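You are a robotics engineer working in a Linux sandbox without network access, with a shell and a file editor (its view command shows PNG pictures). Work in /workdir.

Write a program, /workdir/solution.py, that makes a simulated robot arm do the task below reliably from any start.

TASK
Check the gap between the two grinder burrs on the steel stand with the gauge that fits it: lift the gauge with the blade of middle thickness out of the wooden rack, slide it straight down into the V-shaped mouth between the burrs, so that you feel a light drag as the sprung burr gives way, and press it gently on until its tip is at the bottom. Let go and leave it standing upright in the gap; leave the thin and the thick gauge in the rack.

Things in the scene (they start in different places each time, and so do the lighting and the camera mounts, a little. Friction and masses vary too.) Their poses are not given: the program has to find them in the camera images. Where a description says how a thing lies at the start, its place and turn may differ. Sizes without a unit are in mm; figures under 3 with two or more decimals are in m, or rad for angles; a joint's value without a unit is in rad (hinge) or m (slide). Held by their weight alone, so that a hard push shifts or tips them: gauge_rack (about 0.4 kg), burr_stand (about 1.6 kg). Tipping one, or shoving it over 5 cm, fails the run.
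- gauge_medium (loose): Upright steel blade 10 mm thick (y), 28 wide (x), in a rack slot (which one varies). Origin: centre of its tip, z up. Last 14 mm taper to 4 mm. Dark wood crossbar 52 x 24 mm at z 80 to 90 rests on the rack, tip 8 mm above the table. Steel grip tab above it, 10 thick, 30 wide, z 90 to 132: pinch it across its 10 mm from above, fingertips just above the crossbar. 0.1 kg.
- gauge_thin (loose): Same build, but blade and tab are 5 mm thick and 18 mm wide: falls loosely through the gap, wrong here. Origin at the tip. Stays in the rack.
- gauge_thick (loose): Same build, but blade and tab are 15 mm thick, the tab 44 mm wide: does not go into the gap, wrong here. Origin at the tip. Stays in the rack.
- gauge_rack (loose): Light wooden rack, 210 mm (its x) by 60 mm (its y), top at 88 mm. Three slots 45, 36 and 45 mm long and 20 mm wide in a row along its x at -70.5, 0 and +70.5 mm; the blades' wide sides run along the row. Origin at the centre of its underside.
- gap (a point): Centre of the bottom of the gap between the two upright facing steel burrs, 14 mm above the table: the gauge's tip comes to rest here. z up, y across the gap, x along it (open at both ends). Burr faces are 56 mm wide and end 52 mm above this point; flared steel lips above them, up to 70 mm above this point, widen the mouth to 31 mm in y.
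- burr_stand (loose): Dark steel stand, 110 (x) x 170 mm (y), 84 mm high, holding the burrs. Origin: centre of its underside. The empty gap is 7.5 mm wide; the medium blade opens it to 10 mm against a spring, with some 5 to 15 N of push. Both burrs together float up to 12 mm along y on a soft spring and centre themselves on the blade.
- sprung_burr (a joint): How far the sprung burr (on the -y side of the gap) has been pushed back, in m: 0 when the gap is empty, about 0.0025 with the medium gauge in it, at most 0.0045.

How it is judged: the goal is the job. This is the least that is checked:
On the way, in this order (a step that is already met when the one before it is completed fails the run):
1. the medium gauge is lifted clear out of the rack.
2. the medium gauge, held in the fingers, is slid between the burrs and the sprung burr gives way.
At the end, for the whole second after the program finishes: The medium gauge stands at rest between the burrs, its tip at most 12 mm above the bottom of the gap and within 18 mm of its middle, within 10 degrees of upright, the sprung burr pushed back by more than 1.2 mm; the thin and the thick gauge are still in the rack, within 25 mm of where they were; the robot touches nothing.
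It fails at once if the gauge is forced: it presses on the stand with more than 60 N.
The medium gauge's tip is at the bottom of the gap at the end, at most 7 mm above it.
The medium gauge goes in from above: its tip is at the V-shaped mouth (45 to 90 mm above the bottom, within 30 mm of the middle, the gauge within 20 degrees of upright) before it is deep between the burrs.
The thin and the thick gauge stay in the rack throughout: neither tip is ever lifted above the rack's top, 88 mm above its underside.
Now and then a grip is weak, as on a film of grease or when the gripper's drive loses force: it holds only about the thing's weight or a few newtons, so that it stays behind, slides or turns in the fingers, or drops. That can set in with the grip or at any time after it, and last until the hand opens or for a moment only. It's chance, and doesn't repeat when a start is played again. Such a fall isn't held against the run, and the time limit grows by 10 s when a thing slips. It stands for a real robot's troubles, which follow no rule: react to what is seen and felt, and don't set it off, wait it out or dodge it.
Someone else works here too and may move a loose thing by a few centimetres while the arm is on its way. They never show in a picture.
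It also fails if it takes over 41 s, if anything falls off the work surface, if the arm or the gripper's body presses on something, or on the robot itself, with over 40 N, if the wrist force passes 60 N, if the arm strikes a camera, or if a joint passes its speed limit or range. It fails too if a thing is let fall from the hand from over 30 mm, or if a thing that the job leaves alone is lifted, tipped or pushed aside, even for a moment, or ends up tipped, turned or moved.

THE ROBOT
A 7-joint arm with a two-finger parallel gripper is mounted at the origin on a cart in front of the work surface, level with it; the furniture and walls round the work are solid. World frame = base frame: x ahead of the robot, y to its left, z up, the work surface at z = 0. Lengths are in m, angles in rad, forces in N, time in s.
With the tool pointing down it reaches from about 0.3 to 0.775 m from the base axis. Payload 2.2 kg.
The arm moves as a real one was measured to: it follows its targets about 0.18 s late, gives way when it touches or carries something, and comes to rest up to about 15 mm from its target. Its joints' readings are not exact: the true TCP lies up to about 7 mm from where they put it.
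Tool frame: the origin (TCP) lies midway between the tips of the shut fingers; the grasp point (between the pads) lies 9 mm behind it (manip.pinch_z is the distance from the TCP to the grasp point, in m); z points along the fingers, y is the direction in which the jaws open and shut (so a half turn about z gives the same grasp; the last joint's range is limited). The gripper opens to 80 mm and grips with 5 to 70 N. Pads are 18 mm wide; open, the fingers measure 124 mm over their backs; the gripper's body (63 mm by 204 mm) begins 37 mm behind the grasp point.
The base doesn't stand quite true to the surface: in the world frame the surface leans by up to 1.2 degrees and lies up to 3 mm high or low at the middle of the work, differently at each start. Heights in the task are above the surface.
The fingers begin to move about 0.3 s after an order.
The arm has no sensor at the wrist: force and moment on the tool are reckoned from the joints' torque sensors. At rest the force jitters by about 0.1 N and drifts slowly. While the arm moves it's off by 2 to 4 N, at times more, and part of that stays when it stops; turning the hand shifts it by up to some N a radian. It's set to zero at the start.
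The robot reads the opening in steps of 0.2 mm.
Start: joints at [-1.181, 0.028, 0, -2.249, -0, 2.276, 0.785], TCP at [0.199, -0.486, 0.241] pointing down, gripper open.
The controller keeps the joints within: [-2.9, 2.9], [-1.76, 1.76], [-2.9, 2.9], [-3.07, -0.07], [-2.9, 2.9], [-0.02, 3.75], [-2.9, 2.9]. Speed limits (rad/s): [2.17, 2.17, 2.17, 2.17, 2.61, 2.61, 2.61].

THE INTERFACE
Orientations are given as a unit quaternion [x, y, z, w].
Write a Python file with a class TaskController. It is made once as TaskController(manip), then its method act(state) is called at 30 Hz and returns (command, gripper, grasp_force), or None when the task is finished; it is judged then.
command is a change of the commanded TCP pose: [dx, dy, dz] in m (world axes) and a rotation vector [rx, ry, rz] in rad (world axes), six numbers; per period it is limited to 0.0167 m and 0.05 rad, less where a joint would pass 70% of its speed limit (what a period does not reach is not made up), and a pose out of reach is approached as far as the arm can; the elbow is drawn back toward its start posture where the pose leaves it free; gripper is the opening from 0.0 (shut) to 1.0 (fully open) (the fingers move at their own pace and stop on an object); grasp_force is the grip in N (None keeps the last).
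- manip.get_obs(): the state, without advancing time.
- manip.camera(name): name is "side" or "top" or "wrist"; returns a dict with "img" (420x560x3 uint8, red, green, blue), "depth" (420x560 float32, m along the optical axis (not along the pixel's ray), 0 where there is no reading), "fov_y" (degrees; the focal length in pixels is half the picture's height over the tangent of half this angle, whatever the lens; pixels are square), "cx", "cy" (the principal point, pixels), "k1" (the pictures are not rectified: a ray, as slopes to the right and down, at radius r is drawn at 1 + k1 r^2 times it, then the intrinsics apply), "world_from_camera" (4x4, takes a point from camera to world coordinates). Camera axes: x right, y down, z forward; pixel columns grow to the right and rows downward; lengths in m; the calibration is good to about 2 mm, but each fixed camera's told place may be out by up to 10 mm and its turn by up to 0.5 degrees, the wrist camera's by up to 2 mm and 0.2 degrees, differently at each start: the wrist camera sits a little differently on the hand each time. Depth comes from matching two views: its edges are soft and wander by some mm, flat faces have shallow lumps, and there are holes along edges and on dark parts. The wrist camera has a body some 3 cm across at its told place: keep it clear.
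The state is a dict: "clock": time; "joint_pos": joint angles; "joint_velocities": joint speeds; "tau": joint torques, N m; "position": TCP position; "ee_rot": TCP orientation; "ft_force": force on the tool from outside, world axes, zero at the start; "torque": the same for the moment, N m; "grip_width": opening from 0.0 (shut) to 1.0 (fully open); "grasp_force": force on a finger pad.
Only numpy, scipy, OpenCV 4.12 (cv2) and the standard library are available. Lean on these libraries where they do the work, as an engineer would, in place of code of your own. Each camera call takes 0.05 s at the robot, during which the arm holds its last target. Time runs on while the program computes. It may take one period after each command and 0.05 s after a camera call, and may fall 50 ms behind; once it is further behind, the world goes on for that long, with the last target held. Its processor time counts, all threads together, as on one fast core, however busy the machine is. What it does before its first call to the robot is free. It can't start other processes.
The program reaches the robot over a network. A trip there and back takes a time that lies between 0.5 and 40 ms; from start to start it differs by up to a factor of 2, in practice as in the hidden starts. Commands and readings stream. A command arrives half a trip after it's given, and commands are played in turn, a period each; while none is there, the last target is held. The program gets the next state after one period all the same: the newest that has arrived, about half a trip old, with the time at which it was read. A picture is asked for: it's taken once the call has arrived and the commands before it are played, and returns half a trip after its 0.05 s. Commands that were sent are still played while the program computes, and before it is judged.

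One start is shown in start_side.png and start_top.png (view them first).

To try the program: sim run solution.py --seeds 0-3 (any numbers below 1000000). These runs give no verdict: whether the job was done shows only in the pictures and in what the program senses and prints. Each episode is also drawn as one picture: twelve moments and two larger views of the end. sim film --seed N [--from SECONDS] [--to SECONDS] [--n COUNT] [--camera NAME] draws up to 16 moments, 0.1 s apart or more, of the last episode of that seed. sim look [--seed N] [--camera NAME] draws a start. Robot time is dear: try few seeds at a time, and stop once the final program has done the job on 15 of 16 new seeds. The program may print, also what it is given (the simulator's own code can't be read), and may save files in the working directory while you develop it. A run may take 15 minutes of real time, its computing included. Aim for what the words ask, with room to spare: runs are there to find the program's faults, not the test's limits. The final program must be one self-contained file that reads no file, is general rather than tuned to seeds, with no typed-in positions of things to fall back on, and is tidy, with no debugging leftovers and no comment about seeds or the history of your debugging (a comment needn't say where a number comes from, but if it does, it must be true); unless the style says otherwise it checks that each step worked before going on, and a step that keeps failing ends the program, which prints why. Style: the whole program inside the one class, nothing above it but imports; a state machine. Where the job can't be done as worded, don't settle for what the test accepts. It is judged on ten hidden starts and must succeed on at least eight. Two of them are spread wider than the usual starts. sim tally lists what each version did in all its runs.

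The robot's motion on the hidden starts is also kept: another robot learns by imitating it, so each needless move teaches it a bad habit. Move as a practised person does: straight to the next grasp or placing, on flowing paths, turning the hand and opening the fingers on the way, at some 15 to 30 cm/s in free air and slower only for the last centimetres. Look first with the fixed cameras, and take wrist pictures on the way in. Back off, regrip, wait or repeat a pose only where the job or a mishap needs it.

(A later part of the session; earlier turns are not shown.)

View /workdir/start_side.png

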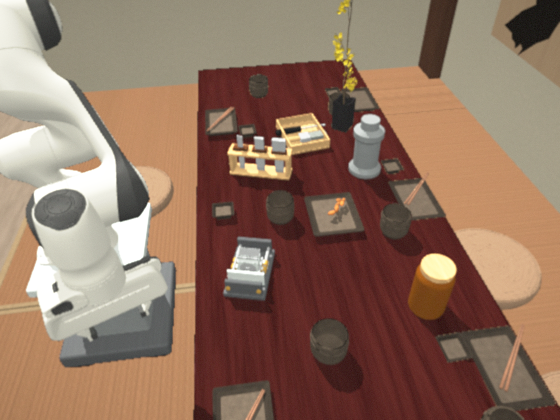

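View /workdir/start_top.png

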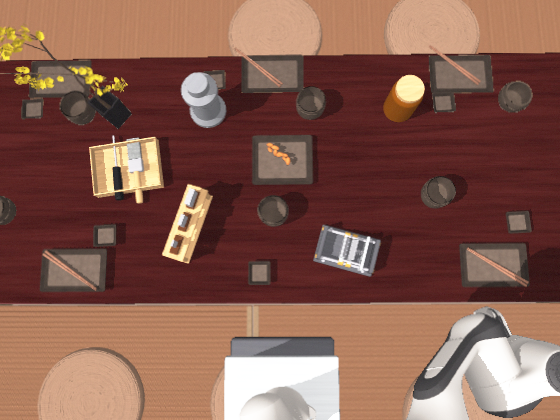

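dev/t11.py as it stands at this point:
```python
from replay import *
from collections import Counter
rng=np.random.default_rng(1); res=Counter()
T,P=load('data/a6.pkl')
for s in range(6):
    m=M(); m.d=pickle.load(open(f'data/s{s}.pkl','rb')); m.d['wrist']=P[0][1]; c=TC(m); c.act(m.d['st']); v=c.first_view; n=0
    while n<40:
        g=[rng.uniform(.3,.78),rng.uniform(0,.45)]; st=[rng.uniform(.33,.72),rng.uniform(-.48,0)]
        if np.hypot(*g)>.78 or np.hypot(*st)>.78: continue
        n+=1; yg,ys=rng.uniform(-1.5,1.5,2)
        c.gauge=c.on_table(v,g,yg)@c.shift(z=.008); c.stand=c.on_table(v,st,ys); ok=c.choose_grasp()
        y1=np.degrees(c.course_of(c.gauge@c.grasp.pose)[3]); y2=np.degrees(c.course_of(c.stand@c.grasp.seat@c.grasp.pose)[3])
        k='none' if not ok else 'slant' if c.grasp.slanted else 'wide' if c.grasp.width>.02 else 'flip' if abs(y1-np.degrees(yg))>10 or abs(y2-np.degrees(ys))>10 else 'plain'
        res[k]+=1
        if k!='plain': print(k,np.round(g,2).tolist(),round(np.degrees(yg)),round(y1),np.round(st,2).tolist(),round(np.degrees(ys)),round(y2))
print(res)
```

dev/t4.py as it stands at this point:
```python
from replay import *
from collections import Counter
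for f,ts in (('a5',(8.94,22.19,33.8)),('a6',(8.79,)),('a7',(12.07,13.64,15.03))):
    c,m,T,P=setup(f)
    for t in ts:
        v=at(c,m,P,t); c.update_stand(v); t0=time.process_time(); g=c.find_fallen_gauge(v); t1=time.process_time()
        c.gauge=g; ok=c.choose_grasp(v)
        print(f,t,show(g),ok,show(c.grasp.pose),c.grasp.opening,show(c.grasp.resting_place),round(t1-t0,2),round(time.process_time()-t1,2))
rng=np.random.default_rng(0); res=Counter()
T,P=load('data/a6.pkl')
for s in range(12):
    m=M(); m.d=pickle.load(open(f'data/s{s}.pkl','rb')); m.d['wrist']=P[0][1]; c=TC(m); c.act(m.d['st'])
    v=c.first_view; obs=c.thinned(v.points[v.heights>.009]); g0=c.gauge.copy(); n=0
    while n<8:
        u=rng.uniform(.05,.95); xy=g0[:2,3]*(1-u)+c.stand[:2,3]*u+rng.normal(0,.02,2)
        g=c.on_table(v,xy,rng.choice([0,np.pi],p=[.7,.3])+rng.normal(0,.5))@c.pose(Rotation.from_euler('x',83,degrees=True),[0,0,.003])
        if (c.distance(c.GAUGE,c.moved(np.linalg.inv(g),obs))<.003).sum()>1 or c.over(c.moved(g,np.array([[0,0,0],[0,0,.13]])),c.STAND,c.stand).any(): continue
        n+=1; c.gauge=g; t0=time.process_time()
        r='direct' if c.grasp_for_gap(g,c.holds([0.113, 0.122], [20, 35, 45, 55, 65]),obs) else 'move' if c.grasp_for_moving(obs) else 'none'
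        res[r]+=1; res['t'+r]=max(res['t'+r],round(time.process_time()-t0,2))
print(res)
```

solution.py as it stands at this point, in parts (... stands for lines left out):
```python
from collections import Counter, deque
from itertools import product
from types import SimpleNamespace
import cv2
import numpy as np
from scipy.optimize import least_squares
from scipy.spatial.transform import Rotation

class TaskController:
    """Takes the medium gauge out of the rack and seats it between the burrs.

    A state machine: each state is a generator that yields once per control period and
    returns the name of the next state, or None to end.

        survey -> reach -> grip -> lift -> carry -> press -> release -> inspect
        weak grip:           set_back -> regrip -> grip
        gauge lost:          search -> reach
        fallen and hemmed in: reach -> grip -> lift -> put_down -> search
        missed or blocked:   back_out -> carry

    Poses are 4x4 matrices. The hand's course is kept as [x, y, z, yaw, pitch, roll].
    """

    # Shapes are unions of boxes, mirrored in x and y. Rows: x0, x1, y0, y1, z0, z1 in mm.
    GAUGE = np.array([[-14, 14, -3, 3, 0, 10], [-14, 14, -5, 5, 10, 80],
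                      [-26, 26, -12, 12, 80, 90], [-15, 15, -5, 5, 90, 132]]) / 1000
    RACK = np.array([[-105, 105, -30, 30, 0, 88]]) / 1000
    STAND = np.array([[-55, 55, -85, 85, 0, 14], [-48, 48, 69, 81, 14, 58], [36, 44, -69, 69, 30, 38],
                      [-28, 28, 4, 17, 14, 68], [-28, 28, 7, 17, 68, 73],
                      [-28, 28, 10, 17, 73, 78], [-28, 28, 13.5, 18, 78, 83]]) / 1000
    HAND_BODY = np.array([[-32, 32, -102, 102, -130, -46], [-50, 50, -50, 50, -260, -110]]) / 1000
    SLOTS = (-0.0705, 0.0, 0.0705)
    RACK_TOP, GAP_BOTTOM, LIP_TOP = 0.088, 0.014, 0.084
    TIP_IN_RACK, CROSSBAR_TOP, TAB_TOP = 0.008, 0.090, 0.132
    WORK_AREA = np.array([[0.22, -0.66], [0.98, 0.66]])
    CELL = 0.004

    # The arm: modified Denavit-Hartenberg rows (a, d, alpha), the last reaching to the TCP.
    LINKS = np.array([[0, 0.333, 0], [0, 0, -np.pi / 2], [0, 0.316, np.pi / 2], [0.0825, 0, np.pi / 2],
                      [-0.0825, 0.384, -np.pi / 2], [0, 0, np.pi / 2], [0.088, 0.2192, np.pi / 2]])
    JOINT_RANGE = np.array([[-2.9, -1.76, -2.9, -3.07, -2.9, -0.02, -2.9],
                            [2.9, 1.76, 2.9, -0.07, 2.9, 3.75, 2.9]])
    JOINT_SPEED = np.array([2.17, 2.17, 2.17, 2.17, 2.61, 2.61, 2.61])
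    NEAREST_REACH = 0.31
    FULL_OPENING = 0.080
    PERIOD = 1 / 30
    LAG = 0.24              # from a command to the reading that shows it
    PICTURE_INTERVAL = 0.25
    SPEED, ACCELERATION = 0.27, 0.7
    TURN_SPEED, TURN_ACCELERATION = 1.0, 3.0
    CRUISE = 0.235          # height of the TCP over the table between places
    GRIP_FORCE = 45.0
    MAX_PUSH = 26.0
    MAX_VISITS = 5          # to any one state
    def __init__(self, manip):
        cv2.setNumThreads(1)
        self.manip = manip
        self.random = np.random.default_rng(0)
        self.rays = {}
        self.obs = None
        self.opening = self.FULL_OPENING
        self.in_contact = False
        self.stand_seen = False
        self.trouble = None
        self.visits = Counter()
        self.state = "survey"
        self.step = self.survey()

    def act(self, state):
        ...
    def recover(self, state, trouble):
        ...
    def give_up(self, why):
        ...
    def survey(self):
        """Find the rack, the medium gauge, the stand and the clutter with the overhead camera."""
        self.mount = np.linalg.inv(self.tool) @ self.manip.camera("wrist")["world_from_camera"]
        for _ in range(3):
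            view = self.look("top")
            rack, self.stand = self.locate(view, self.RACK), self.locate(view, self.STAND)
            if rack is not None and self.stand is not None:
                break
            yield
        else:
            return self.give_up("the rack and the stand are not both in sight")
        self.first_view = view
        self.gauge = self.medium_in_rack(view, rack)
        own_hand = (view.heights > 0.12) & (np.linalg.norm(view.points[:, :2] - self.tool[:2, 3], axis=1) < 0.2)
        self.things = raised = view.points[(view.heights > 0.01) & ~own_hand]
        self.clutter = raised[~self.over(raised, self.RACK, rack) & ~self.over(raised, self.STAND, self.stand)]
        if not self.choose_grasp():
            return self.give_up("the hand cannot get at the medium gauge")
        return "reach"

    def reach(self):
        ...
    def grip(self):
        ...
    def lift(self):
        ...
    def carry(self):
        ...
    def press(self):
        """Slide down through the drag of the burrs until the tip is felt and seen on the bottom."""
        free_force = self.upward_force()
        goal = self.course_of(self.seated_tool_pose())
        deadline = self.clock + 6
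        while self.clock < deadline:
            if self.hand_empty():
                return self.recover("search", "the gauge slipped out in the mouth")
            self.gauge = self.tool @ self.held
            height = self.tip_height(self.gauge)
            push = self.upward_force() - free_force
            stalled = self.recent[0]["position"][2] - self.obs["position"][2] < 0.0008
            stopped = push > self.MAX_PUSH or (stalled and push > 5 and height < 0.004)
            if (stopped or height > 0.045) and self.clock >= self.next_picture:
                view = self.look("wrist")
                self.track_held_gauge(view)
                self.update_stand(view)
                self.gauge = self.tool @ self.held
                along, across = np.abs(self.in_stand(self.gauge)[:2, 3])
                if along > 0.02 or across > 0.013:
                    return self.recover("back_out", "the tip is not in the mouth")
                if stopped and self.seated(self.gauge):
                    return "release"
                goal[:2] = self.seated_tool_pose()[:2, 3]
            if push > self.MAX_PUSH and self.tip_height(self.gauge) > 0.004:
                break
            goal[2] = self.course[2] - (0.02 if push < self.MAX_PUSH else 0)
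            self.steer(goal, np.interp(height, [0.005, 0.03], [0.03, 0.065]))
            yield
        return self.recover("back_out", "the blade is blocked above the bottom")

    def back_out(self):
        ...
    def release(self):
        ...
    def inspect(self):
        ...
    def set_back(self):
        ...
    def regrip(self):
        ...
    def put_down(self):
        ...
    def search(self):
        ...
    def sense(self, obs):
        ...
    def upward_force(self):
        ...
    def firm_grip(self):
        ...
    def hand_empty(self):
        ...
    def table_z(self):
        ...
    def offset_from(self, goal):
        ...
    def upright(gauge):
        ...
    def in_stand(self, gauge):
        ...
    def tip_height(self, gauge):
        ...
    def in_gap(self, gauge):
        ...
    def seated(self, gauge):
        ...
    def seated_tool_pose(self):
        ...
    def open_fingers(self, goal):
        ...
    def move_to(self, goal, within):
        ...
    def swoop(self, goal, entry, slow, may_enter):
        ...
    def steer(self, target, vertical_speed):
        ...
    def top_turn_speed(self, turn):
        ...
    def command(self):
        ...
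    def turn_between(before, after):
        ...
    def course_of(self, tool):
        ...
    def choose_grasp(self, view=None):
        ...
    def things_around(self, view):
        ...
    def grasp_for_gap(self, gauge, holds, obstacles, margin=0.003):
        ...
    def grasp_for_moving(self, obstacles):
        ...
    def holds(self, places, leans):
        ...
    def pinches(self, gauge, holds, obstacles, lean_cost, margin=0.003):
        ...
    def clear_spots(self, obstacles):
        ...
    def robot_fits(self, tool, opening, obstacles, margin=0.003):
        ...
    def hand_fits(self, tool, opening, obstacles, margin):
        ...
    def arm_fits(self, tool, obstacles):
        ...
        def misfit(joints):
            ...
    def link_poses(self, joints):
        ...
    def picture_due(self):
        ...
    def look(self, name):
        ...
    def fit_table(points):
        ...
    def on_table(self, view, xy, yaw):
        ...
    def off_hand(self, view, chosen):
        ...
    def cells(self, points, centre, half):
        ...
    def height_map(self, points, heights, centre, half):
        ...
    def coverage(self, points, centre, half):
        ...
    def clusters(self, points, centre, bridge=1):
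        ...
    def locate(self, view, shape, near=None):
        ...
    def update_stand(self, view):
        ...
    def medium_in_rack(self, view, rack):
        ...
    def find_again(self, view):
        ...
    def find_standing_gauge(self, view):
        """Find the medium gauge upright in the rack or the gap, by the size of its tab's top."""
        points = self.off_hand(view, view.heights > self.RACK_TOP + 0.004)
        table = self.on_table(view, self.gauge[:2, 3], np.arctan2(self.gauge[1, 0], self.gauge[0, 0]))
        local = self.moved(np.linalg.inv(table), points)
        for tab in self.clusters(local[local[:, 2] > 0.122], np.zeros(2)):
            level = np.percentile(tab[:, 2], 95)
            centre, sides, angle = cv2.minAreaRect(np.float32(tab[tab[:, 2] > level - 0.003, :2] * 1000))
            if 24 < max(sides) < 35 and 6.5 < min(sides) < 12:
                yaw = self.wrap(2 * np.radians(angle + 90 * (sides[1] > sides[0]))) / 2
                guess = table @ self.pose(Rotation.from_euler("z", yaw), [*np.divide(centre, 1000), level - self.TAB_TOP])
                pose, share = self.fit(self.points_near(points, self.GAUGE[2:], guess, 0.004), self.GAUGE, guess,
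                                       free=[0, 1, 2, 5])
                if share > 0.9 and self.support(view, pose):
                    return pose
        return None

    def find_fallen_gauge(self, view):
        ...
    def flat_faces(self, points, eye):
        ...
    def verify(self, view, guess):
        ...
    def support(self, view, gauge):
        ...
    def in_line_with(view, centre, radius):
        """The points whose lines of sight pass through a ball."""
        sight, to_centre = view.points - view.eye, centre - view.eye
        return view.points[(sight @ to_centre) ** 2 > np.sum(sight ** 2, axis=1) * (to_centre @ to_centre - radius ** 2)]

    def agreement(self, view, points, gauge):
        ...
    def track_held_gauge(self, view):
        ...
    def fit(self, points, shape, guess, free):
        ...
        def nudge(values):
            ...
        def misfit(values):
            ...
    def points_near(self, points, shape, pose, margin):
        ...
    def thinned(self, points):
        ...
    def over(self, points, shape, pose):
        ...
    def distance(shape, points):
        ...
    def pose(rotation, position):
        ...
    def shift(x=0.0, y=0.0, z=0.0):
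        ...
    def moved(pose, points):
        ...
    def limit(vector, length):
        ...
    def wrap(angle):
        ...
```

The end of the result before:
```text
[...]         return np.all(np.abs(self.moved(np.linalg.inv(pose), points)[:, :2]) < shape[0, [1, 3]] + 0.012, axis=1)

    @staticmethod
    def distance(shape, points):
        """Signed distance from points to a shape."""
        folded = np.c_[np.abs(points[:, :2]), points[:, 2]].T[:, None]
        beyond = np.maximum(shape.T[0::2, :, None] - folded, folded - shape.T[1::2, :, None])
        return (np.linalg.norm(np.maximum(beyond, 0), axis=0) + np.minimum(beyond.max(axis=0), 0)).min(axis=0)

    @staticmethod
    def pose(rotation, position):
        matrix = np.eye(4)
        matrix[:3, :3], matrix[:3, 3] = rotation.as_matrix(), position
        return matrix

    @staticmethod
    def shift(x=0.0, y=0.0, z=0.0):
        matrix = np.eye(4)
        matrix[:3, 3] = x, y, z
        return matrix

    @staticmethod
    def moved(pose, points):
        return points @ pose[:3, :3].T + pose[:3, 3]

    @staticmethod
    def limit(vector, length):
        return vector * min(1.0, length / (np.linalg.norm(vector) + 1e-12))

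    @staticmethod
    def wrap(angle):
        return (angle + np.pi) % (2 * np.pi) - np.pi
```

```bash
cd /workdir; sed -n 305,705p solution.py; awk 'length>120{print FILENAME": "FNR": "length}' solution.py
```

```text
        if not (yield from self.open_fingers(here)):
            return self.give_up("the fingers do not open")
        here[2] = self.table_z() + np.clip(self.tool[2, 3] - self.table_z() + 0.04, 0.185, 0.25)
        lookouts = [here] + [np.r_[x + dx, y + dy, self.table_z() + 0.27, yaw, 0, 0]
                             for dx, dy, yaw in ((0.03, 0.05, 0.7), (0.03, -0.05, -0.7), (-0.05, 0, 0))]
        found = None
        for lookout in lookouts:
            yield from self.move_to(lookout, within=0.015)
            view = self.look("wrist")
            self.update_stand(view)
            found = self.find_standing_gauge(view)
            if found is None:
                found = self.find_fallen_gauge(view)
            if found is not None:
                self.gauge = found
                if self.seated(found) and self.visits["release"]:
                    return "inspect"
                if self.choose_grasp(view):
                    return "reach"
        return self.give_up("the gauge is nowhere to be seen" if found is None else "the hand cannot get at the gauge")

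    # ------------------------------------------------------------------ senses and checks

    def sense(self, obs):
        self.tool = self.pose(Rotation.from_quat(obs["ee_rot"]), obs["position"])
        self.width = obs["grip_width"] * self.FULL_OPENING
        if self.obs is None:
            self.clock = self.next_picture = obs["clock"]
            self.home_joints = np.array(obs["joint_pos"])
            self.course = self.course_of(self.tool)
            self.sent = self.course.copy()
            self.rate, self.trim, self.error_sum = np.zeros((3, 6))
            self.trail = deque([(self.clock, *self.course, *self.rate)], maxlen=15)
            self.recent = deque(maxlen=5)
        self.elapsed = np.clip(obs["clock"] - self.clock, self.PERIOD, 3 * self.PERIOD)
        self.obs, self.clock = obs, obs["clock"]
        self.recent.append(obs)
        times, *columns = np.array(self.trail).T
        due = np.array([np.interp(self.clock - self.LAG, times, column) for column in columns])
        self.error, self.due_rate = self.course_of(self.tool) - due[:6], due[6:]
        self.error[3] = self.wrap(self.error[3])

    def upward_force(self):
        return np.median([obs["ft_force"][2] for obs in self.recent])

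    def firm_grip(self):
        return self.obs["grasp_force"] > 0.5 * self.GRIP_FORCE

    def hand_empty(self):
        return self.width < 0.005

    def table_z(self):
        return self.plane @ [*self.tool[:2, 3], 1]

    def offset_from(self, goal):
        """How far the TCP is to the side of a pose, and above it."""
        off = self.tool[:3, 3] - goal[:3, 3]
        return np.hypot(*off[:2]), off[2]

    @staticmethod
    def upright(gauge):
        return gauge[2, 2] > np.cos(np.radians(8))

    def in_stand(self, gauge):
        return np.linalg.inv(self.stand) @ gauge

    def tip_height(self, gauge):
        return self.in_stand(gauge)[2, 3] - self.GAP_BOTTOM

    def in_gap(self, gauge):
        local = self.in_stand(gauge)
        return np.abs(local[:2, 3]).max() < 0.014 and local[2, 3] < self.LIP_TOP - 0.015 and self.upright(local)

    def seated(self, gauge):
        return self.in_gap(gauge) and self.tip_height(gauge) < 0.005

    def seated_tool_pose(self):
        return self.stand @ self.grasp.seat @ np.linalg.inv(self.held)

    # ------------------------------------------------------------------ motion

    def open_fingers(self, goal):
        """Steer to a goal while the fingers open; returns whether they came off the gauge."""
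        self.opening = self.grasp.opening
        deadline = self.clock + 1.5
        while self.width < self.grasp.width + 0.007 or self.firm_grip():
            if self.clock > deadline:
                return False
            self.steer(goal, 0.1)
            yield
        return True

    def move_to(self, goal, within):
        deadline = self.clock + 4
        while self.clock < deadline and (np.linalg.norm(self.tool[:3, 3] - goal[:3]) > within
                                         or np.abs(self.course - goal)[3:].max() > 0.05):
            self.steer(goal, 0.18)
            yield

    def swoop(self, goal, entry, slow, may_enter):
        """Fly to a pose along a curve that ends straight down.

        The hand keeps `entry` above the pose until it is lined up, and goes gently for the last `slow`.
        """
        target = self.course_of(goal)
        off = target - self.course - self.error
        miss = max(np.hypot(*off[:2]), 0.1 * np.linalg.norm(off[3:]))
        cruise = max(self.table_z() + self.CRUISE + 0.03 * self.grasp.slanted - target[2], entry + 0.025)
        height = np.interp(miss, [0.006, 0.016, 0.06, 0.2], [0, entry, (entry + cruise) / 2 + 0.005, cruise])
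        above = self.course[2] - target[2]
        if miss > 0.018 and above < entry - 0.008:
            target[[0, 1, 3, 4, 5]] = self.course[[0, 1, 3, 4, 5]]      # too low to move across
        target[2] += height if may_enter else max(height, entry + 0.02)
        self.steer(target, np.interp(above, [slow, slow + 0.06], [0.07, 0.16]))

    def steer(self, target, vertical_speed):
        """Advance the course toward a target with bounded speed and acceleration."""
        for _ in range(round(self.elapsed / self.PERIOD)):
            off = target - self.course
            travel_time = max(np.hypot(*off[:2]) / self.SPEED, self.PERIOD)
            turn_speed = min(self.top_turn_speed(off[3:]), np.linalg.norm(off[3:]) / (0.7 * travel_time))
            for axes, top_speed, acceleration in ((slice(0, 2), self.SPEED, self.ACCELERATION),
                                                  (slice(2, 3), vertical_speed, self.ACCELERATION),
                                                  (slice(3, 6), turn_speed, self.TURN_ACCELERATION)):
                speed = min(top_speed, np.sqrt(acceleration * np.linalg.norm(off[axes])))
                change = self.limit(9 * off[axes], speed) - self.rate[axes]
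                self.rate[axes] += self.limit(change, acceleration * self.PERIOD)
            self.course += self.rate * self.PERIOD
            self.course[:2] *= max(1.0, self.NEAREST_REACH / np.hypot(*self.course[:2]))

    def top_turn_speed(self, turn):
        """How fast the hand may turn this way with every joint well below its speed limit."""
        links = np.array(self.link_poses(self.obs["joint_pos"]))
        axes, origins = links[:, :3, 2], links[:, :3, 3]
        jacobian = np.c_[np.cross(axes, origins[-1] - origins), axes].T
        spin = self.turn_between(self.course[3:], self.course[3:] + self.limit(turn, 0.001)) / 0.001
        load = np.abs(np.linalg.pinv(jacobian)[:, 3:] @ spin / self.JOINT_SPEED).max()
        return min(self.TURN_SPEED, 0.4 / (load + 1e-6))

    def command(self):
        """The step toward the course, plus a trim that takes out the error left by joint friction."""
        self.trail.append((self.clock, *self.course, *self.rate))
        if not self.in_contact:
            for axes, slow, most in ((slice(0, 3), 0.04, 0.12), (slice(3, 6), 0.15, 0.6)):
                error, rate = self.error[axes], self.due_rate[axes]
                error = error - rate * (error @ rate) / (rate @ rate + slow ** 2)     # mere lag is no error
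                gain = 1.0 + 1.5 * slow / max(np.linalg.norm(rate) / 2.5, slow)
                self.error_sum[axes] = self.limit(self.error_sum[axes] + gain * self.PERIOD * error, most)
                self.trim[axes] -= 0.5 * (self.trim[axes] + self.error_sum[axes] + 0.5 * error)
        step = self.course + self.trim - self.sent
        if 0 <= self.next_picture - self.clock < 2 * self.PERIOD:
            step += self.rate * self.PERIOD     # run ahead, as the target is held during a picture
        step = np.r_[self.limit(step[:3], 0.014), self.limit(step[3:], 0.04)]
        self.sent += step
        return np.r_[step[:3], self.turn_between(self.sent[3:] - step[3:], self.sent[3:])]

    @staticmethod
    def turn_between(before, after):
        """The rotation vector from one yaw, pitch and roll to another."""
        return (Rotation.from_euler("ZYX", after) * Rotation.from_euler("ZYX", before).inv()).as_rotvec()

    def course_of(self, tool):
        """A tool pose as position and angles, its yaw on the turn that the last joint can make."""
        yaw, pitch, roll = Rotation.from_matrix(tool[:3, :3] * [1, -1, -1]).as_euler("ZYX")
        middle = np.arctan2(tool[1, 3], tool[0, 3]) + np.pi / 4
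        return np.r_[tool[:3, 3], middle + self.wrap(yaw - middle), pitch, roll]

    # ------------------------------------------------------------------ grasp planning

    def choose_grasp(self, view=None):
        """Plan a grasp that takes the gauge to the gap or, failing that, to a clear spot; False if none."""
        obstacles = self.clutter if self.upright(self.gauge) else self.things_around(view)
        holds = (self.holds([self.CROSSBAR_TOP + 0.005 + self.manip.pinch_z], [0])
                 + self.holds([0.113, 0.122], [20, 35, 45, 55, 65]))
        grasp = self.grasp_for_gap(self.gauge, holds, obstacles) or self.grasp_for_moving(obstacles)
        if grasp is not None:
            self.grasp = grasp
        return grasp is not None

    def things_around(self, view):
        """Points on everything but the gauge: from a wrist picture, and outside it from the first picture."""
        centre, points = self.WORK_AREA.mean(axis=0), self.off_hand(view, view.heights > -0.01)
        covered = self.coverage(points, centre, 165)
        unseen = self.things[covered[self.cells(self.things, centre, 165)] == 0]
        points = self.off_hand(view, view.heights > 0.004)
        others = self.distance(self.GAUGE, self.moved(np.linalg.inv(self.gauge), points)) > 0.007
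        return self.thinned(np.r_[points[others], unseen])

    def grasp_for_gap(self, gauge, holds, obstacles, margin=0.003):
        """A pinch on the tab that the hand can make both at the gauge and at the gap.

        A standing gauge is pinched from straight above. A fallen one is pinched at a slant, so
        that the hand leans one way to pick it up and the other way to hold it upright.
        """
        holds = [(hold, width) for hold, width in holds if hold[2, 0] < 0.4]    # else the hand hides the stand
        for grasp in self.pinches(gauge, holds, obstacles, lean_cost=4, margin=margin):
            yaw = self.course_of(gauge @ grasp.pose)[3]
            seats = [self.pose(Rotation.from_euler("z", turn), [0, 0, self.GAP_BOTTOM]) for turn in (0, np.pi)]
            yaws = [self.course_of(self.stand @ seat @ grasp.pose)[3] for seat in seats]
            for index in np.argsort(np.abs(np.subtract(yaws, yaw / 2))):
                if self.robot_fits(self.stand @ seats[index] @ grasp.pose, grasp.opening, self.clutter):
                    grasp.seat = seats[index]
                    return grasp
        return None

    def grasp_for_moving(self, obstacles):
        """Any pinch on a lying gauge, with a clear spot to lay it on."""
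        if abs(self.gauge[2, 2]) > 0.5:
            return None
        holds = self.holds([0.062, 0.04, 0.02, 0.105, 0.122], [45, 65, 85, 105, 125])
        holds += [(self.pose(Rotation.from_euler("XY", [side, lean], degrees=True), [end, 0, 0.085]), 0.010)
                  for end in (-0.026, 0.026) for side in (-90, 90) for lean in (0, 25, -25, 180, 155, -155)]
        grasp = next(self.pinches(self.gauge, holds, obstacles, lean_cost=0), None)
        if grasp is None:
            return None
        corners = np.array([corner for box in self.GAUGE for corner in product(*box.reshape(3, 2))])
        for spot, turn in product(self.clear_spots(obstacles), np.radians([0, 40, -40, 80, -80, 120, -120, 180])):
            place = self.pose(Rotation.from_euler("z", turn), [0, 0, 0]) @ self.gauge
            place[:3, 3] = spot - place[:3, 2] * 0.08
            place[2, 3] += spot[2] - self.moved(place, corners)[:, 2].min()
            if (self.grasp_for_gap(place, self.holds([0.113], [45]), obstacles, margin=0.02)
                    and self.robot_fits(place @ grasp.pose, grasp.opening, obstacles)):
                grasp.resting_place = place
                return grasp
        return None

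    def holds(self, places, leans):
        """Pinches on blade or tab: the pose of the grasp point on the gauge, and the width pinched.

        Places are distances from the tip; leans are degrees between the fingers and the blade.
        """
        return [(self.pose(Rotation.from_euler("ZXY", [90 * quarter, 180, lean], degrees=True), [0, 0, place]),
                 0.029 if quarter % 2 else 0.010)
                for place, quarter, lean in product(places, range(4), np.union1d(leans, np.negative(leans)))]

    def pinches(self, gauge, holds, obstacles, lean_cost, margin=0.003):
        """The grasps among the holds that the robot can make on a gauge, plainest first."""
        options = []
        for hold, width in holds:
            pick = gauge @ hold @ self.shift(z=self.manip.pinch_z)
            tilt, lean = np.arccos(np.clip([-pick[2, 2], -hold[2, 2]], -1, 1))
            if tilt > np.radians(56) or abs(pick[2, 1]) > 0.6:
                continue
            pick[2, 3] = max(pick[2, 3], self.plane @ [*pick[:2, 3], 1] + 0.003 + 0.009 * np.sin(tilt))
            yaw, slanted = self.course_of(pick)[3], lean > 0.1
            cost = (4 * tilt ** 2 + lean_cost * lean ** 2 + slanted + 50 * width + 0.1 * abs(yaw)
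                    + 0.1 * abs(yaw - self.course[3]) + 40 * np.linalg.norm(hold[:3, 3] - [0, 0, 0.07]))
            options += [(cost + extra, pick, width, width + 2 * room, slanted) for extra, room in ((0, 0.017), (1, 0.007))]
        for _, pick, width, opening, slanted in sorted(options, key=lambda option: option[0]):
            if self.robot_fits(pick, opening, obstacles, margin):
                yield SimpleNamespace(pose=np.linalg.inv(gauge) @ pick, width=width, opening=opening,
                                      slanted=slanted, seat=None, resting_place=None)

    def clear_spots(self, obstacles):
        """A few points of bare table in easy reach, roomy and near ones first."""
        view, centre = self.first_view, self.WORK_AREA.mean(axis=0)
        bare = self.coverage(view.points[np.abs(view.heights) < 0.008], centre, 165).astype(np.uint8)
        bare[self.cells(obstacles[obstacles[:, 2] > self.table_z() + 0.012], centre, 165)] = 0
        room = cv2.distanceTransform(bare, cv2.DIST_L2, 3)[::8, ::8] * self.CELL
        rows, columns = np.nonzero(room > 0.07)
        spots = centre + (8 * np.c_[columns, rows] - 165) * self.CELL
        cost = (np.linalg.norm(spots - self.gauge[:2, 3], axis=1) - 4 * room[rows, columns]
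                + 3 * np.abs(np.linalg.norm(spots, axis=1) - 0.55))
        return [np.r_[spot, self.plane @ [*spot, 1]] for spot in spots[np.argsort(cost)[:12]]]

    def robot_fits(self, tool, opening, obstacles, margin=0.003):
        obstacles = obstacles[np.abs(obstacles[:, :2] - tool[:2, 3]).max(axis=1) < 0.3]
        return self.hand_fits(tool, opening, obstacles, margin) and self.arm_fits(tool, obstacles)

    def hand_fits(self, tool, opening, obstacles, margin):
        """Whether the open hand and its camera can come straight down to a pose."""
        if (tool @ self.mount)[2, 3] < self.table_z() + 0.045:
            return False
        inner = opening / 2
        hand = np.r_[self.HAND_BODY, [[-0.009, 0.009, inner, inner + 0.014, -0.02, 0],
                                      [-0.011, 0.011, inner, inner + 0.025, -0.046, -0.02]]]
        for rise in (0, 0.02, 0.045, 0.08):
            raised = self.shift(z=rise) @ tool
            local = self.moved(np.linalg.inv(raised), obstacles[obstacles[:, 2] > raised[2, 3] - 0.06])
            local = local[np.all(np.abs(local[:, :2]) < 0.13, axis=1)]
            if (np.sum(self.distance(hand, local) < margin) > 2
                    or np.sum(np.linalg.norm(local - self.mount[:3, 3], axis=1) < 0.031 + margin) > 2):
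                return False
        return True

    def arm_fits(self, tool, obstacles):
        """Whether the arm reaches a pose inside its joint ranges with its wrist clear of things."""
        bearing = np.arctan2(tool[1, 3], tool[0, 3])
        posture = np.r_[bearing, self.home_joints[1:6], np.pi / 4 + bearing - self.course_of(tool)[3]]

        def misfit(joints):
            tcp = self.link_poses(joints)[-1]
            return np.r_[tcp[:3, 3] - tool[:3, 3], 0.2 * (tcp - tool)[:3, :3].ravel(), 0.002 * (joints - posture)]

        best = least_squares(misfit, posture, method="lm", xtol=1e-3, max_nfev=200)
        wrist = self.link_poses(best.x)[4][:3, 3]
        return (np.linalg.norm(best.fun[:12]) < 0.004 and wrist[2] > 0.1
                and np.all((best.x > self.JOINT_RANGE[0] + 0.06) & (best.x < self.JOINT_RANGE[1] - 0.06))
                and np.sum(np.linalg.norm(obstacles - wrist, axis=1) < 0.085) < 3)

    def link_poses(self, joints):
        poses = [np.eye(4)]
        for (a, d, alpha), angle in zip(self.LINKS, joints - np.r_[np.zeros(6), np.pi / 4]):
            c, s, ca, sa = np.cos(angle), np.sin(angle), np.cos(alpha), np.sin(alpha)
            poses.append(poses[-1] @ [[c, -s, 0, a], [s * ca, c * ca, -sa, -d * sa],
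                                      [s * sa, c * sa, ca, d * ca], [0, 0, 0, 1]])
        return poses[1:]

    # ------------------------------------------------------------------ pictures

    def picture_due(self):
        """Whether to take the next wrist picture now; the first of a series is announced ahead."""
        if self.clock > self.next_picture + 2 * self.PERIOD:
            self.next_picture = self.clock + 1.5 * self.PERIOD
        return self.clock >= self.next_picture

    def look(self, name):
        """Take a picture; return its points without the blurred edges, and their heights over the table."""
        shot = self.manip.camera(name)
        self.next_picture = self.clock + self.PICTURE_INTERVAL
        depth, camera = shot["depth"], shot["world_from_camera"]
        stride = 2 if name == "wrist" else 1
        if name not in self.rays:
            rows, columns = depth.shape
            focal = rows / 2 / np.tan(np.radians(shot["fov_y"]) / 2)
            matrix = np.array([[focal, 0, shot["cx"]], [0, focal, shot["cy"]], [0, 0, 1]])
            pixels = np.dstack(np.meshgrid(np.arange(0., columns, stride), np.arange(0., rows, stride)))
            slopes = cv2.undistortPoints(pixels.reshape(-1, 1, 2), matrix, np.array([shot["k1"], 0, 0, 0]))
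            self.rays[name] = cv2.convertPointsToHomogeneous(slopes).reshape(*pixels.shape[:2], 3)
        kernel = np.ones((3, 3), np.uint8)
        spread = cv2.dilate(depth, kernel) - cv2.erode(np.where(depth > 0, depth, np.float32(9)), kernel)
        sound = ((depth > 0) & (spread < 0.04 * depth))[::stride, ::stride]
        points = self.moved(camera, self.rays[name][sound] * depth[::stride, ::stride][sound, None])
        points = points[(points[:, 2] > -0.035) & np.all((points[:, :2] > self.WORK_AREA[0])
                                                         & (points[:, :2] < self.WORK_AREA[1]), axis=1)]
        plane = self.plane = self.fit_table(points[::17])
        return SimpleNamespace(points=points, heights=points[:, 2] - points[:, :2] @ plane[:2] - plane[2],
                               plane=plane, eye=camera[:3, 3], tool=camera @ np.linalg.inv(self.mount))

    @staticmethod
    def fit_table(points):
        """Coefficients of z = a x + b y + c for the work surface."""
        points = points[points[:, 2] < 0.025]
        terms = np.c_[points[:, :2], np.ones(len(points))]
        plane = np.array([0, 0, np.median(points[:, 2]) if len(points) else 0])
        for band in (0.01, 0.006, 0.004, 0.003, 0.003):
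            on = np.abs(terms @ plane - points[:, 2]) < band
            if on.sum() > 50:
                plane = np.linalg.lstsq(terms[on], points[on, 2], rcond=None)[0]
        return plane

    def on_table(self, view, xy, yaw):
        """The pose of a thing that stands on the table."""
        a, b, c = view.plane
        return self.pose(Rotation.from_rotvec([b, -a, 0]) * Rotation.from_euler("z", yaw),
                         [*xy, a * xy[0] + b * xy[1] + c])

    def off_hand(self, view, chosen):
        """The chosen points of a wrist picture, less those on the fingers and the gripper's body."""
        points = view.points[chosen]
        x, y, z = np.abs(self.moved(np.linalg.inv(view.tool), points) - [0, 0, -0.1]).T
        fingers = (x < 0.018) & (y > min(self.width / 2 - 0.002, 0.013)) & (y < 0.075) & (z < 0.104)
        body = (x < 0.045) & (y < 0.115) & (z < 0.06)
        return points[~fingers & ~body]

    def cells(self, points, centre, half):
        """Row (along y) and column (along x) of points in a square grid that is 2 * half cells wide."""
        columns, rows = np.clip((points[:, :2] - centre) / self.CELL + half, 0, 2 * half - 1).astype(int).T
        return rows, columns

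    def height_map(self, points, heights, centre, half):
        grid = np.zeros((2 * half, 2 * half), np.float32)
        np.maximum.at(grid, self.cells(points, centre, half), heights.astype(np.float32))
        return grid

    def coverage(self, points, centre, half):
        """A grid that is 1 where a picture's points cover the ground and 0 elsewhere."""
        return cv2.morphologyEx(self.height_map(points, np.ones(len(points)), centre, half), cv2.MORPH_CLOSE, np.ones((3, 3)))

    def clusters(self, points, centre, bridge=1):
        """Groups of points that hang together as seen from above, the nearest to `centre` first."""
        points = points[np.abs(points[:, :2] - centre).max(axis=1) < 80 * self.CELL]
        occupied = self.height_map(points, np.ones(len(points)), centre, 80).astype(np.uint8)
        labels = cv2.connectedComponents(cv2.dilate(occupied, np.ones((bridge, bridge))))[1]
        labels = labels[self.cells(points, centre, 80)]
        groups = [points[labels == label] for label in np.flatnonzero(np.bincount(labels) > 30)]
        return sorted(groups, key=lambda group: np.linalg.norm(group[:, :2].mean(axis=0) - centre))

    # ------------------------------------------------------------------ finding things

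    def locate(self, view, shape, near=None):
        """Find the rack or the stand by its height map, anywhere or near a former pose."""
        size = np.ceil(shape[:, [1, 3]].max(axis=0) / self.CELL).astype(int) + 3
        x, y = np.meshgrid(*[np.abs(np.arange(-n, n) + 0.5) * self.CELL for n in size])
        template = np.max([z1 * (x > x0 - 0.001) * (x < x1 + 0.001) * (y > y0 - 0.001) * (y < y1 + 0.001)
                           for x0, x1, y0, y1, _, z1 in shape], axis=0).astype(np.float32)
        if near is None:
            centre, half, yaws, ceiling = self.WORK_AREA.mean(axis=0), 165, np.radians(np.arange(-90, 90, 6)), 0.15
        else:
            centre, half, ceiling = near[:2, 3], 46, template.max() + 0.005
            yaws = np.arctan2(near[1, 0], near[0, 0]) + np.radians(np.arange(-25, 26, 5))
solution.py: 552: 123
solution.py: 682: 126
solution.py: 754: 122
solution.py: 820: 121
```

```bash
cd /workdir; python3 - <<'E'
exec(open('dev/ed.py').read())
between('''        survey -> reach''','''    Poses are 4x4''','''        survey -> reach -> grip -> lift -> carry -> press -> release -> inspect

        weak grip             set_back -> regrip -> grip
        gauge lost            search -> reach
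        fallen and hemmed in  search -> reach -> grip -> lift -> put_down -> search
        mouth missed          back_out -> carry

''')
rep('''    WORK_AREA = np.array([[0.22, -0.66], [0.98, 0.66]])
    CELL = 0.004
''','''
    # The part of the pictures that is searched, and the grid on which it is mapped.
    WORK_AREA = np.array([[0.22, -0.66], [0.98, 0.66]])
    CELL, AREA_HALF_CELLS = 0.004, 165
''')
s=s.replace("centre, 165)","centre, half)")
rep('''        centre, points = self.WORK_AREA.mean(axis=0), self.off_hand(view, view.heights > -0.01)
        covered = self.coverage(points, centre, half)
''','''        centre, half = self.WORK_AREA.mean(axis=0), self.AREA_HALF_CELLS
        covered = self.coverage(self.off_hand(view, view.heights > -0.01), centre, half)
''')
rep("view, centre = self.first_view, self.WORK_AREA.mean(axis=0)","view, centre, half = self.first_view, self.WORK_AREA.mean(axis=0), self.AREA_HALF_CELLS")
rep("rows] - 165)","rows] - half)")
rep('''            centre, half, yaws, ceiling = self.WORK_AREA.mean(axis=0), 165, np.radians(np.arange(-90, 90, 6)), 0.15
''','''            centre, half, ceiling = self.WORK_AREA.mean(axis=0), self.AREA_HALF_CELLS, 0.15
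            yaws = np.radians(np.arange(-90, 90, 6))
''')
between('''        obstacles = self.clutter if self.upright''','''        grasp = self.grasp_for_gap(self.gauge''','''        holds = self.holds([self.CROSSBAR_TOP + 0.005 + self.manip.pinch_z], [0])
        if self.upright(self.gauge):
            obstacles = self.clutter
            holds = [(hold, width) for hold, width in holds if width == self.TAB_THICKNESS]
        else:
            obstacles = self.things_around(view)
            holds += self.holds([0.113, 0.122], [20, 35, 45, 55, 65])
''')
rep('''    TIP_IN_RACK, CROSSBAR_TOP, TAB_TOP = 0.008, 0.090, 0.132
''','''    TIP_IN_RACK, CROSSBAR_TOP, TAB_TOP = 0.008, 0.090, 0.132
    TAB_THICKNESS = 0.010
''')
rep("0.029 if quarter % 2 else 0.010","0.029 if quarter % 2 else self.TAB_THICKNESS")
rep('''        holds += [(self.pose(Rotation.from_euler("XY", [side, lean], degrees=True), [end, 0, 0.085]), 0.010)
                  for end in (-0.026, 0.026) for side in (-90, 90) for lean in (0, 25, -25, 180, 155, -155)]
''','''        holds += [(self.pose(Rotation.from_euler("XY", [side, lean], degrees=True), [crossbar_end, 0, 0.085]), 0.010)
                  for crossbar_end, side, lean in product((-0.026, 0.026), (-90, 90), (0, 25, -25, 180, 155, -155))]
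''')
rep('''            options += [(cost + extra, pick, width, width + 2 * room, slanted) for extra, room in ((0, 0.017), (1, 0.007))]
''','''            options.append((cost, pick, width, width + 0.034, slanted))
            options.append((cost + 1, pick, width, width + 0.014, slanted))     # fingers barely open
''')
rep('''        return (np.linalg.norm(best.fun[:12]) < 0.004 and wrist[2] > 0.1
                and np.all((best.x > self.JOINT_RANGE[0] + 0.06) & (best.x < self.JOINT_RANGE[1] - 0.06))
                and np.sum(np.linalg.norm(obstacles - wrist, axis=1) < 0.085) < 3)
''','''        spare = np.minimum(best.x - self.JOINT_RANGE[0], self.JOINT_RANGE[1] - best.x)
        return (np.linalg.norm(best.fun[:12]) < 0.004 and spare.min() > 0.06 and spare[6] > 0.2
                and wrist[2] > 0.1 and np.sum(np.linalg.norm(obstacles - wrist, axis=1) < 0.085) < 3)
''')
rep('''        return cv2.morphologyEx(self.height_map(points, np.ones(len(points)), centre, half), cv2.MORPH_CLOSE, np.ones((3, 3)))
''','''        hit = self.height_map(points, np.ones(len(points)), centre, half)
        return cv2.morphologyEx(hit, cv2.MORPH_CLOSE, np.ones((3, 3)))
''')
rep('''                guess = table @ self.pose(Rotation.from_euler("z", yaw), [*np.divide(centre, 1000), level - self.TAB_TOP])
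''','''                tip = [*np.divide(centre, 1000), level - self.TAB_TOP]
                guess = table @ self.pose(Rotation.from_euler("z", yaw), tip)
''')
rep('''        return view.points[(sight @ to_centre) ** 2 > np.sum(sight ** 2, axis=1) * (to_centre @ to_centre - radius ** 2)]
''','''        along = sight @ to_centre / np.linalg.norm(sight, axis=1)
        return view.points[to_centre @ to_centre - along ** 2 < radius ** 2]
''')
rep('''                if stopped and self.seated(self.gauge):
                    return "release"
                goal[:2] = self.seated_tool_pose()[:2, 3]
            if push > self.MAX_PUSH and self.tip_height(self.gauge) > 0.004:
                break
''','''                if stopped and self.seated(self.gauge):
                    return "release"
                if stopped and (push > self.MAX_PUSH or self.tip_height(self.gauge) < 0.004):
                    break
                goal[:2] = self.seated_tool_pose()[:2, 3]
''')
rep('"the blade is blocked above the bottom"','"the blade does not seat"')
rep('''        self.rays = {}
        self.obs = None
        self.opening = self.FULL_OPENING
        self.in_contact = False
        self.stand_seen = False
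''','''        self.rays = {}              # per camera, the line of sight of each pixel
        self.obs = None
        self.mount = None           # the wrist camera in the tool frame
        self.plane = None           # the table, from the latest picture
        self.first_view = None
        self.things = None          # points on all that stood on the table at first
        self.clutter = None         # the same without rack and stand
        self.stand = None
        self.stand_seen = False     # by the wrist camera
        self.gauge = None
        self.held = None            # the gauge in the tool frame
        self.grasp = None
        self.opening = self.FULL_OPENING
        self.in_contact = False
''')
rep('''        self.things = raised = view.points[(view.heights > 0.01) & ~own_hand]
        self.clutter = raised[~self.over(raised, self.RACK, rack) & ~self.over(raised, self.STAND, self.stand)]
''','''        things = self.things = view.points[(view.heights > 0.01) & ~own_hand]
        self.clutter = things[~self.over(things, self.RACK, rack) & ~self.over(things, self.STAND, self.stand)]
''')
rep('''    def sense(self, obs):
''','''    def sense(self, obs):
        """Take in the readings, and note how far the hand is from where its course should have put it."""
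''')
rep('''        """The chosen points of a wrist picture, less those on the fingers and the gripper's body."""
        points = view.points[chosen]
        x, y, z = np.abs(self.moved(np.linalg.inv(view.tool), points) - [0, 0, -0.1]).T
        fingers = (x < 0.018) & (y > min(self.width / 2 - 0.002, 0.013)) & (y < 0.075) & (z < 0.104)
        body = (x < 0.045) & (y < 0.115) & (z < 0.06)
''','''        """The chosen points of a wrist picture, less those on the fingers and the gripper's body."""
        points = view.points[chosen]
        local = self.moved(np.linalg.inv(view.tool), points)
        x, y, z = np.abs(local[:, 0]), np.abs(local[:, 1]), local[:, 2]
        fingers = (x < 0.018) & (y > min(self.width / 2 - 0.002, 0.013)) & (y < 0.075) & (z < 0.004)
        body = (x < 0.045) & (y < 0.115) & (z < -0.04)
''')
save()
E
awk 'length>120{print FNR": "length}' solution.py; (cd dev; OMP_NUM_THREADS=1 python3 t11.py | tail -1;  OMP_NUM_THREADS=1 python3 t4.py | tail -4); sim run solution.py --seeds 100-107
```

```text
Counter({'plain': 211, 'flip': 29})
a7 12.07 [465.4  82.    3.  -41.   -1.1  84.5] True [-26.   -8.3  85.1   0.    0.   90. ] 0.044000000000000004 [498.  -54.    6.2  39.   -1.1  84.5] 0.54 0.11
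a7 13.64 [467.8  83.6   5.5 -41.   -1.   84.7] True [ -0.   -8.  118.3  90.   65.  180. ] 0.043000000000000003 None 0.48 0.06
a7 15.03 [468.6  84.    7.3 -41.   -1.3  84.8] True [-26.   -8.4  85.    0.    0.   90. ] 0.044000000000000004 [498.  -85.9  10.9  39.   -1.3  84.8] 0.41 0.24
Counter({'move': 44, 'direct': 34, 'none': 18, 'tnone': 1.77, 'tmove': 0.6, 'tdirect': 0.11})
seed 100: ran (12.42 s, 0.19 s of it while the program computed)
  peaks (forces smoothed over 0.04 s; joint_speed as a share of its limit): {'wrist_N': 10.23, 'joint_speed': 0.33}
  printed:
    11.1 s: done, the tip is -0.1 mm above the bottom.
seed 101: ran (12.9 s, 0.18 s of it while the program computed)
  peaks (forces smoothed over 0.04 s; joint_speed as a share of its limit): {'wrist_N': 9.8, 'joint_speed': 0.32}
  printed:
    11.5 s: done, the tip is -0.3 mm above the bottom.
seed 102: ran (12.8 s, 0.18 s of it while the program computed)
  peaks (forces smoothed over 0.04 s; joint_speed as a share of its limit): {'wrist_N': 14.66, 'joint_speed': 0.33}; upsets: ['burr_stand was moved 26 mm at 1.3 s']
  printed:
    11.4 s: done, the tip is 0.2 mm above the bottom.
seed 103: ran (11.52 s, 0.18 s of it while the program computed)
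  peaks (forces smoothed over 0.04 s; joint_speed as a share of its limit): {'wrist_N': 8.09, 'joint_speed': 0.29}; upsets: ['burr_stand was moved 18 mm at 6.5 s']
  printed:
    10.1 s: done, the tip is 0.1 mm above the bottom.
seed 104: ran (15.72 s, 0.15 s of it while the program computed)
  peaks (forces smoothed over 0.04 s; joint_speed as a share of its limit): {'wrist_N': 14.55, 'joint_speed': 0.38}
  printed:
    5.7 s, lift: the grip went weak.
    14.3 s: done, the tip is 0.0 mm above the bottom.
seed 105: ran (12.03 s, 0.17 s of it while the program computed)
  peaks (forces smoothed over 0.04 s; joint_speed as a share of its limit): {'wrist_N': 8.33, 'joint_speed': 0.3}; upsets: ['burr_stand was moved 29 mm at 7.3 s']
  printed:
    10.7 s: done, the tip is -0.1 mm above the bottom.
seed 106: ran (12.34 s, 0.17 s of it while the program computed)
  peaks (forces smoothed over 0.04 s; joint_speed as a share of its limit): {'wrist_N': 13.46, 'joint_speed': 0.36}
  printed:
    11.0 s: done, the tip is -0.1 mm above the bottom.
seed 107: ran (12.11 s, 0.17 s of it while the program computed)
  peaks (forces smoothed over 0.04 s; joint_speed as a share of its limit): {'wrist_N': 12.91, 'joint_speed': 0.29}
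  printed:
    10.7 s: done, the tip is 0.3 mm above the bottom.
seed 100 drawn, picture: /workdir/pics/film_50_100.png
seed 101 drawn, picture: /workdir/pics/film_50_101.png
seed 102 drawn, picture: /workdir/pics/film_50_102.png
seed 103 drawn, picture: /workdir/pics/film_50_103.png
seed 104 drawn, picture: /workdir/pics/film_50_104.png
seed 105 drawn, picture: /workdir/pics/film_50_105.png
seed 106 drawn, picture: /workdir/pics/film_50_106.png
seed 107 drawn, picture: /workdir/pics/film_50_107.png
8 run
```

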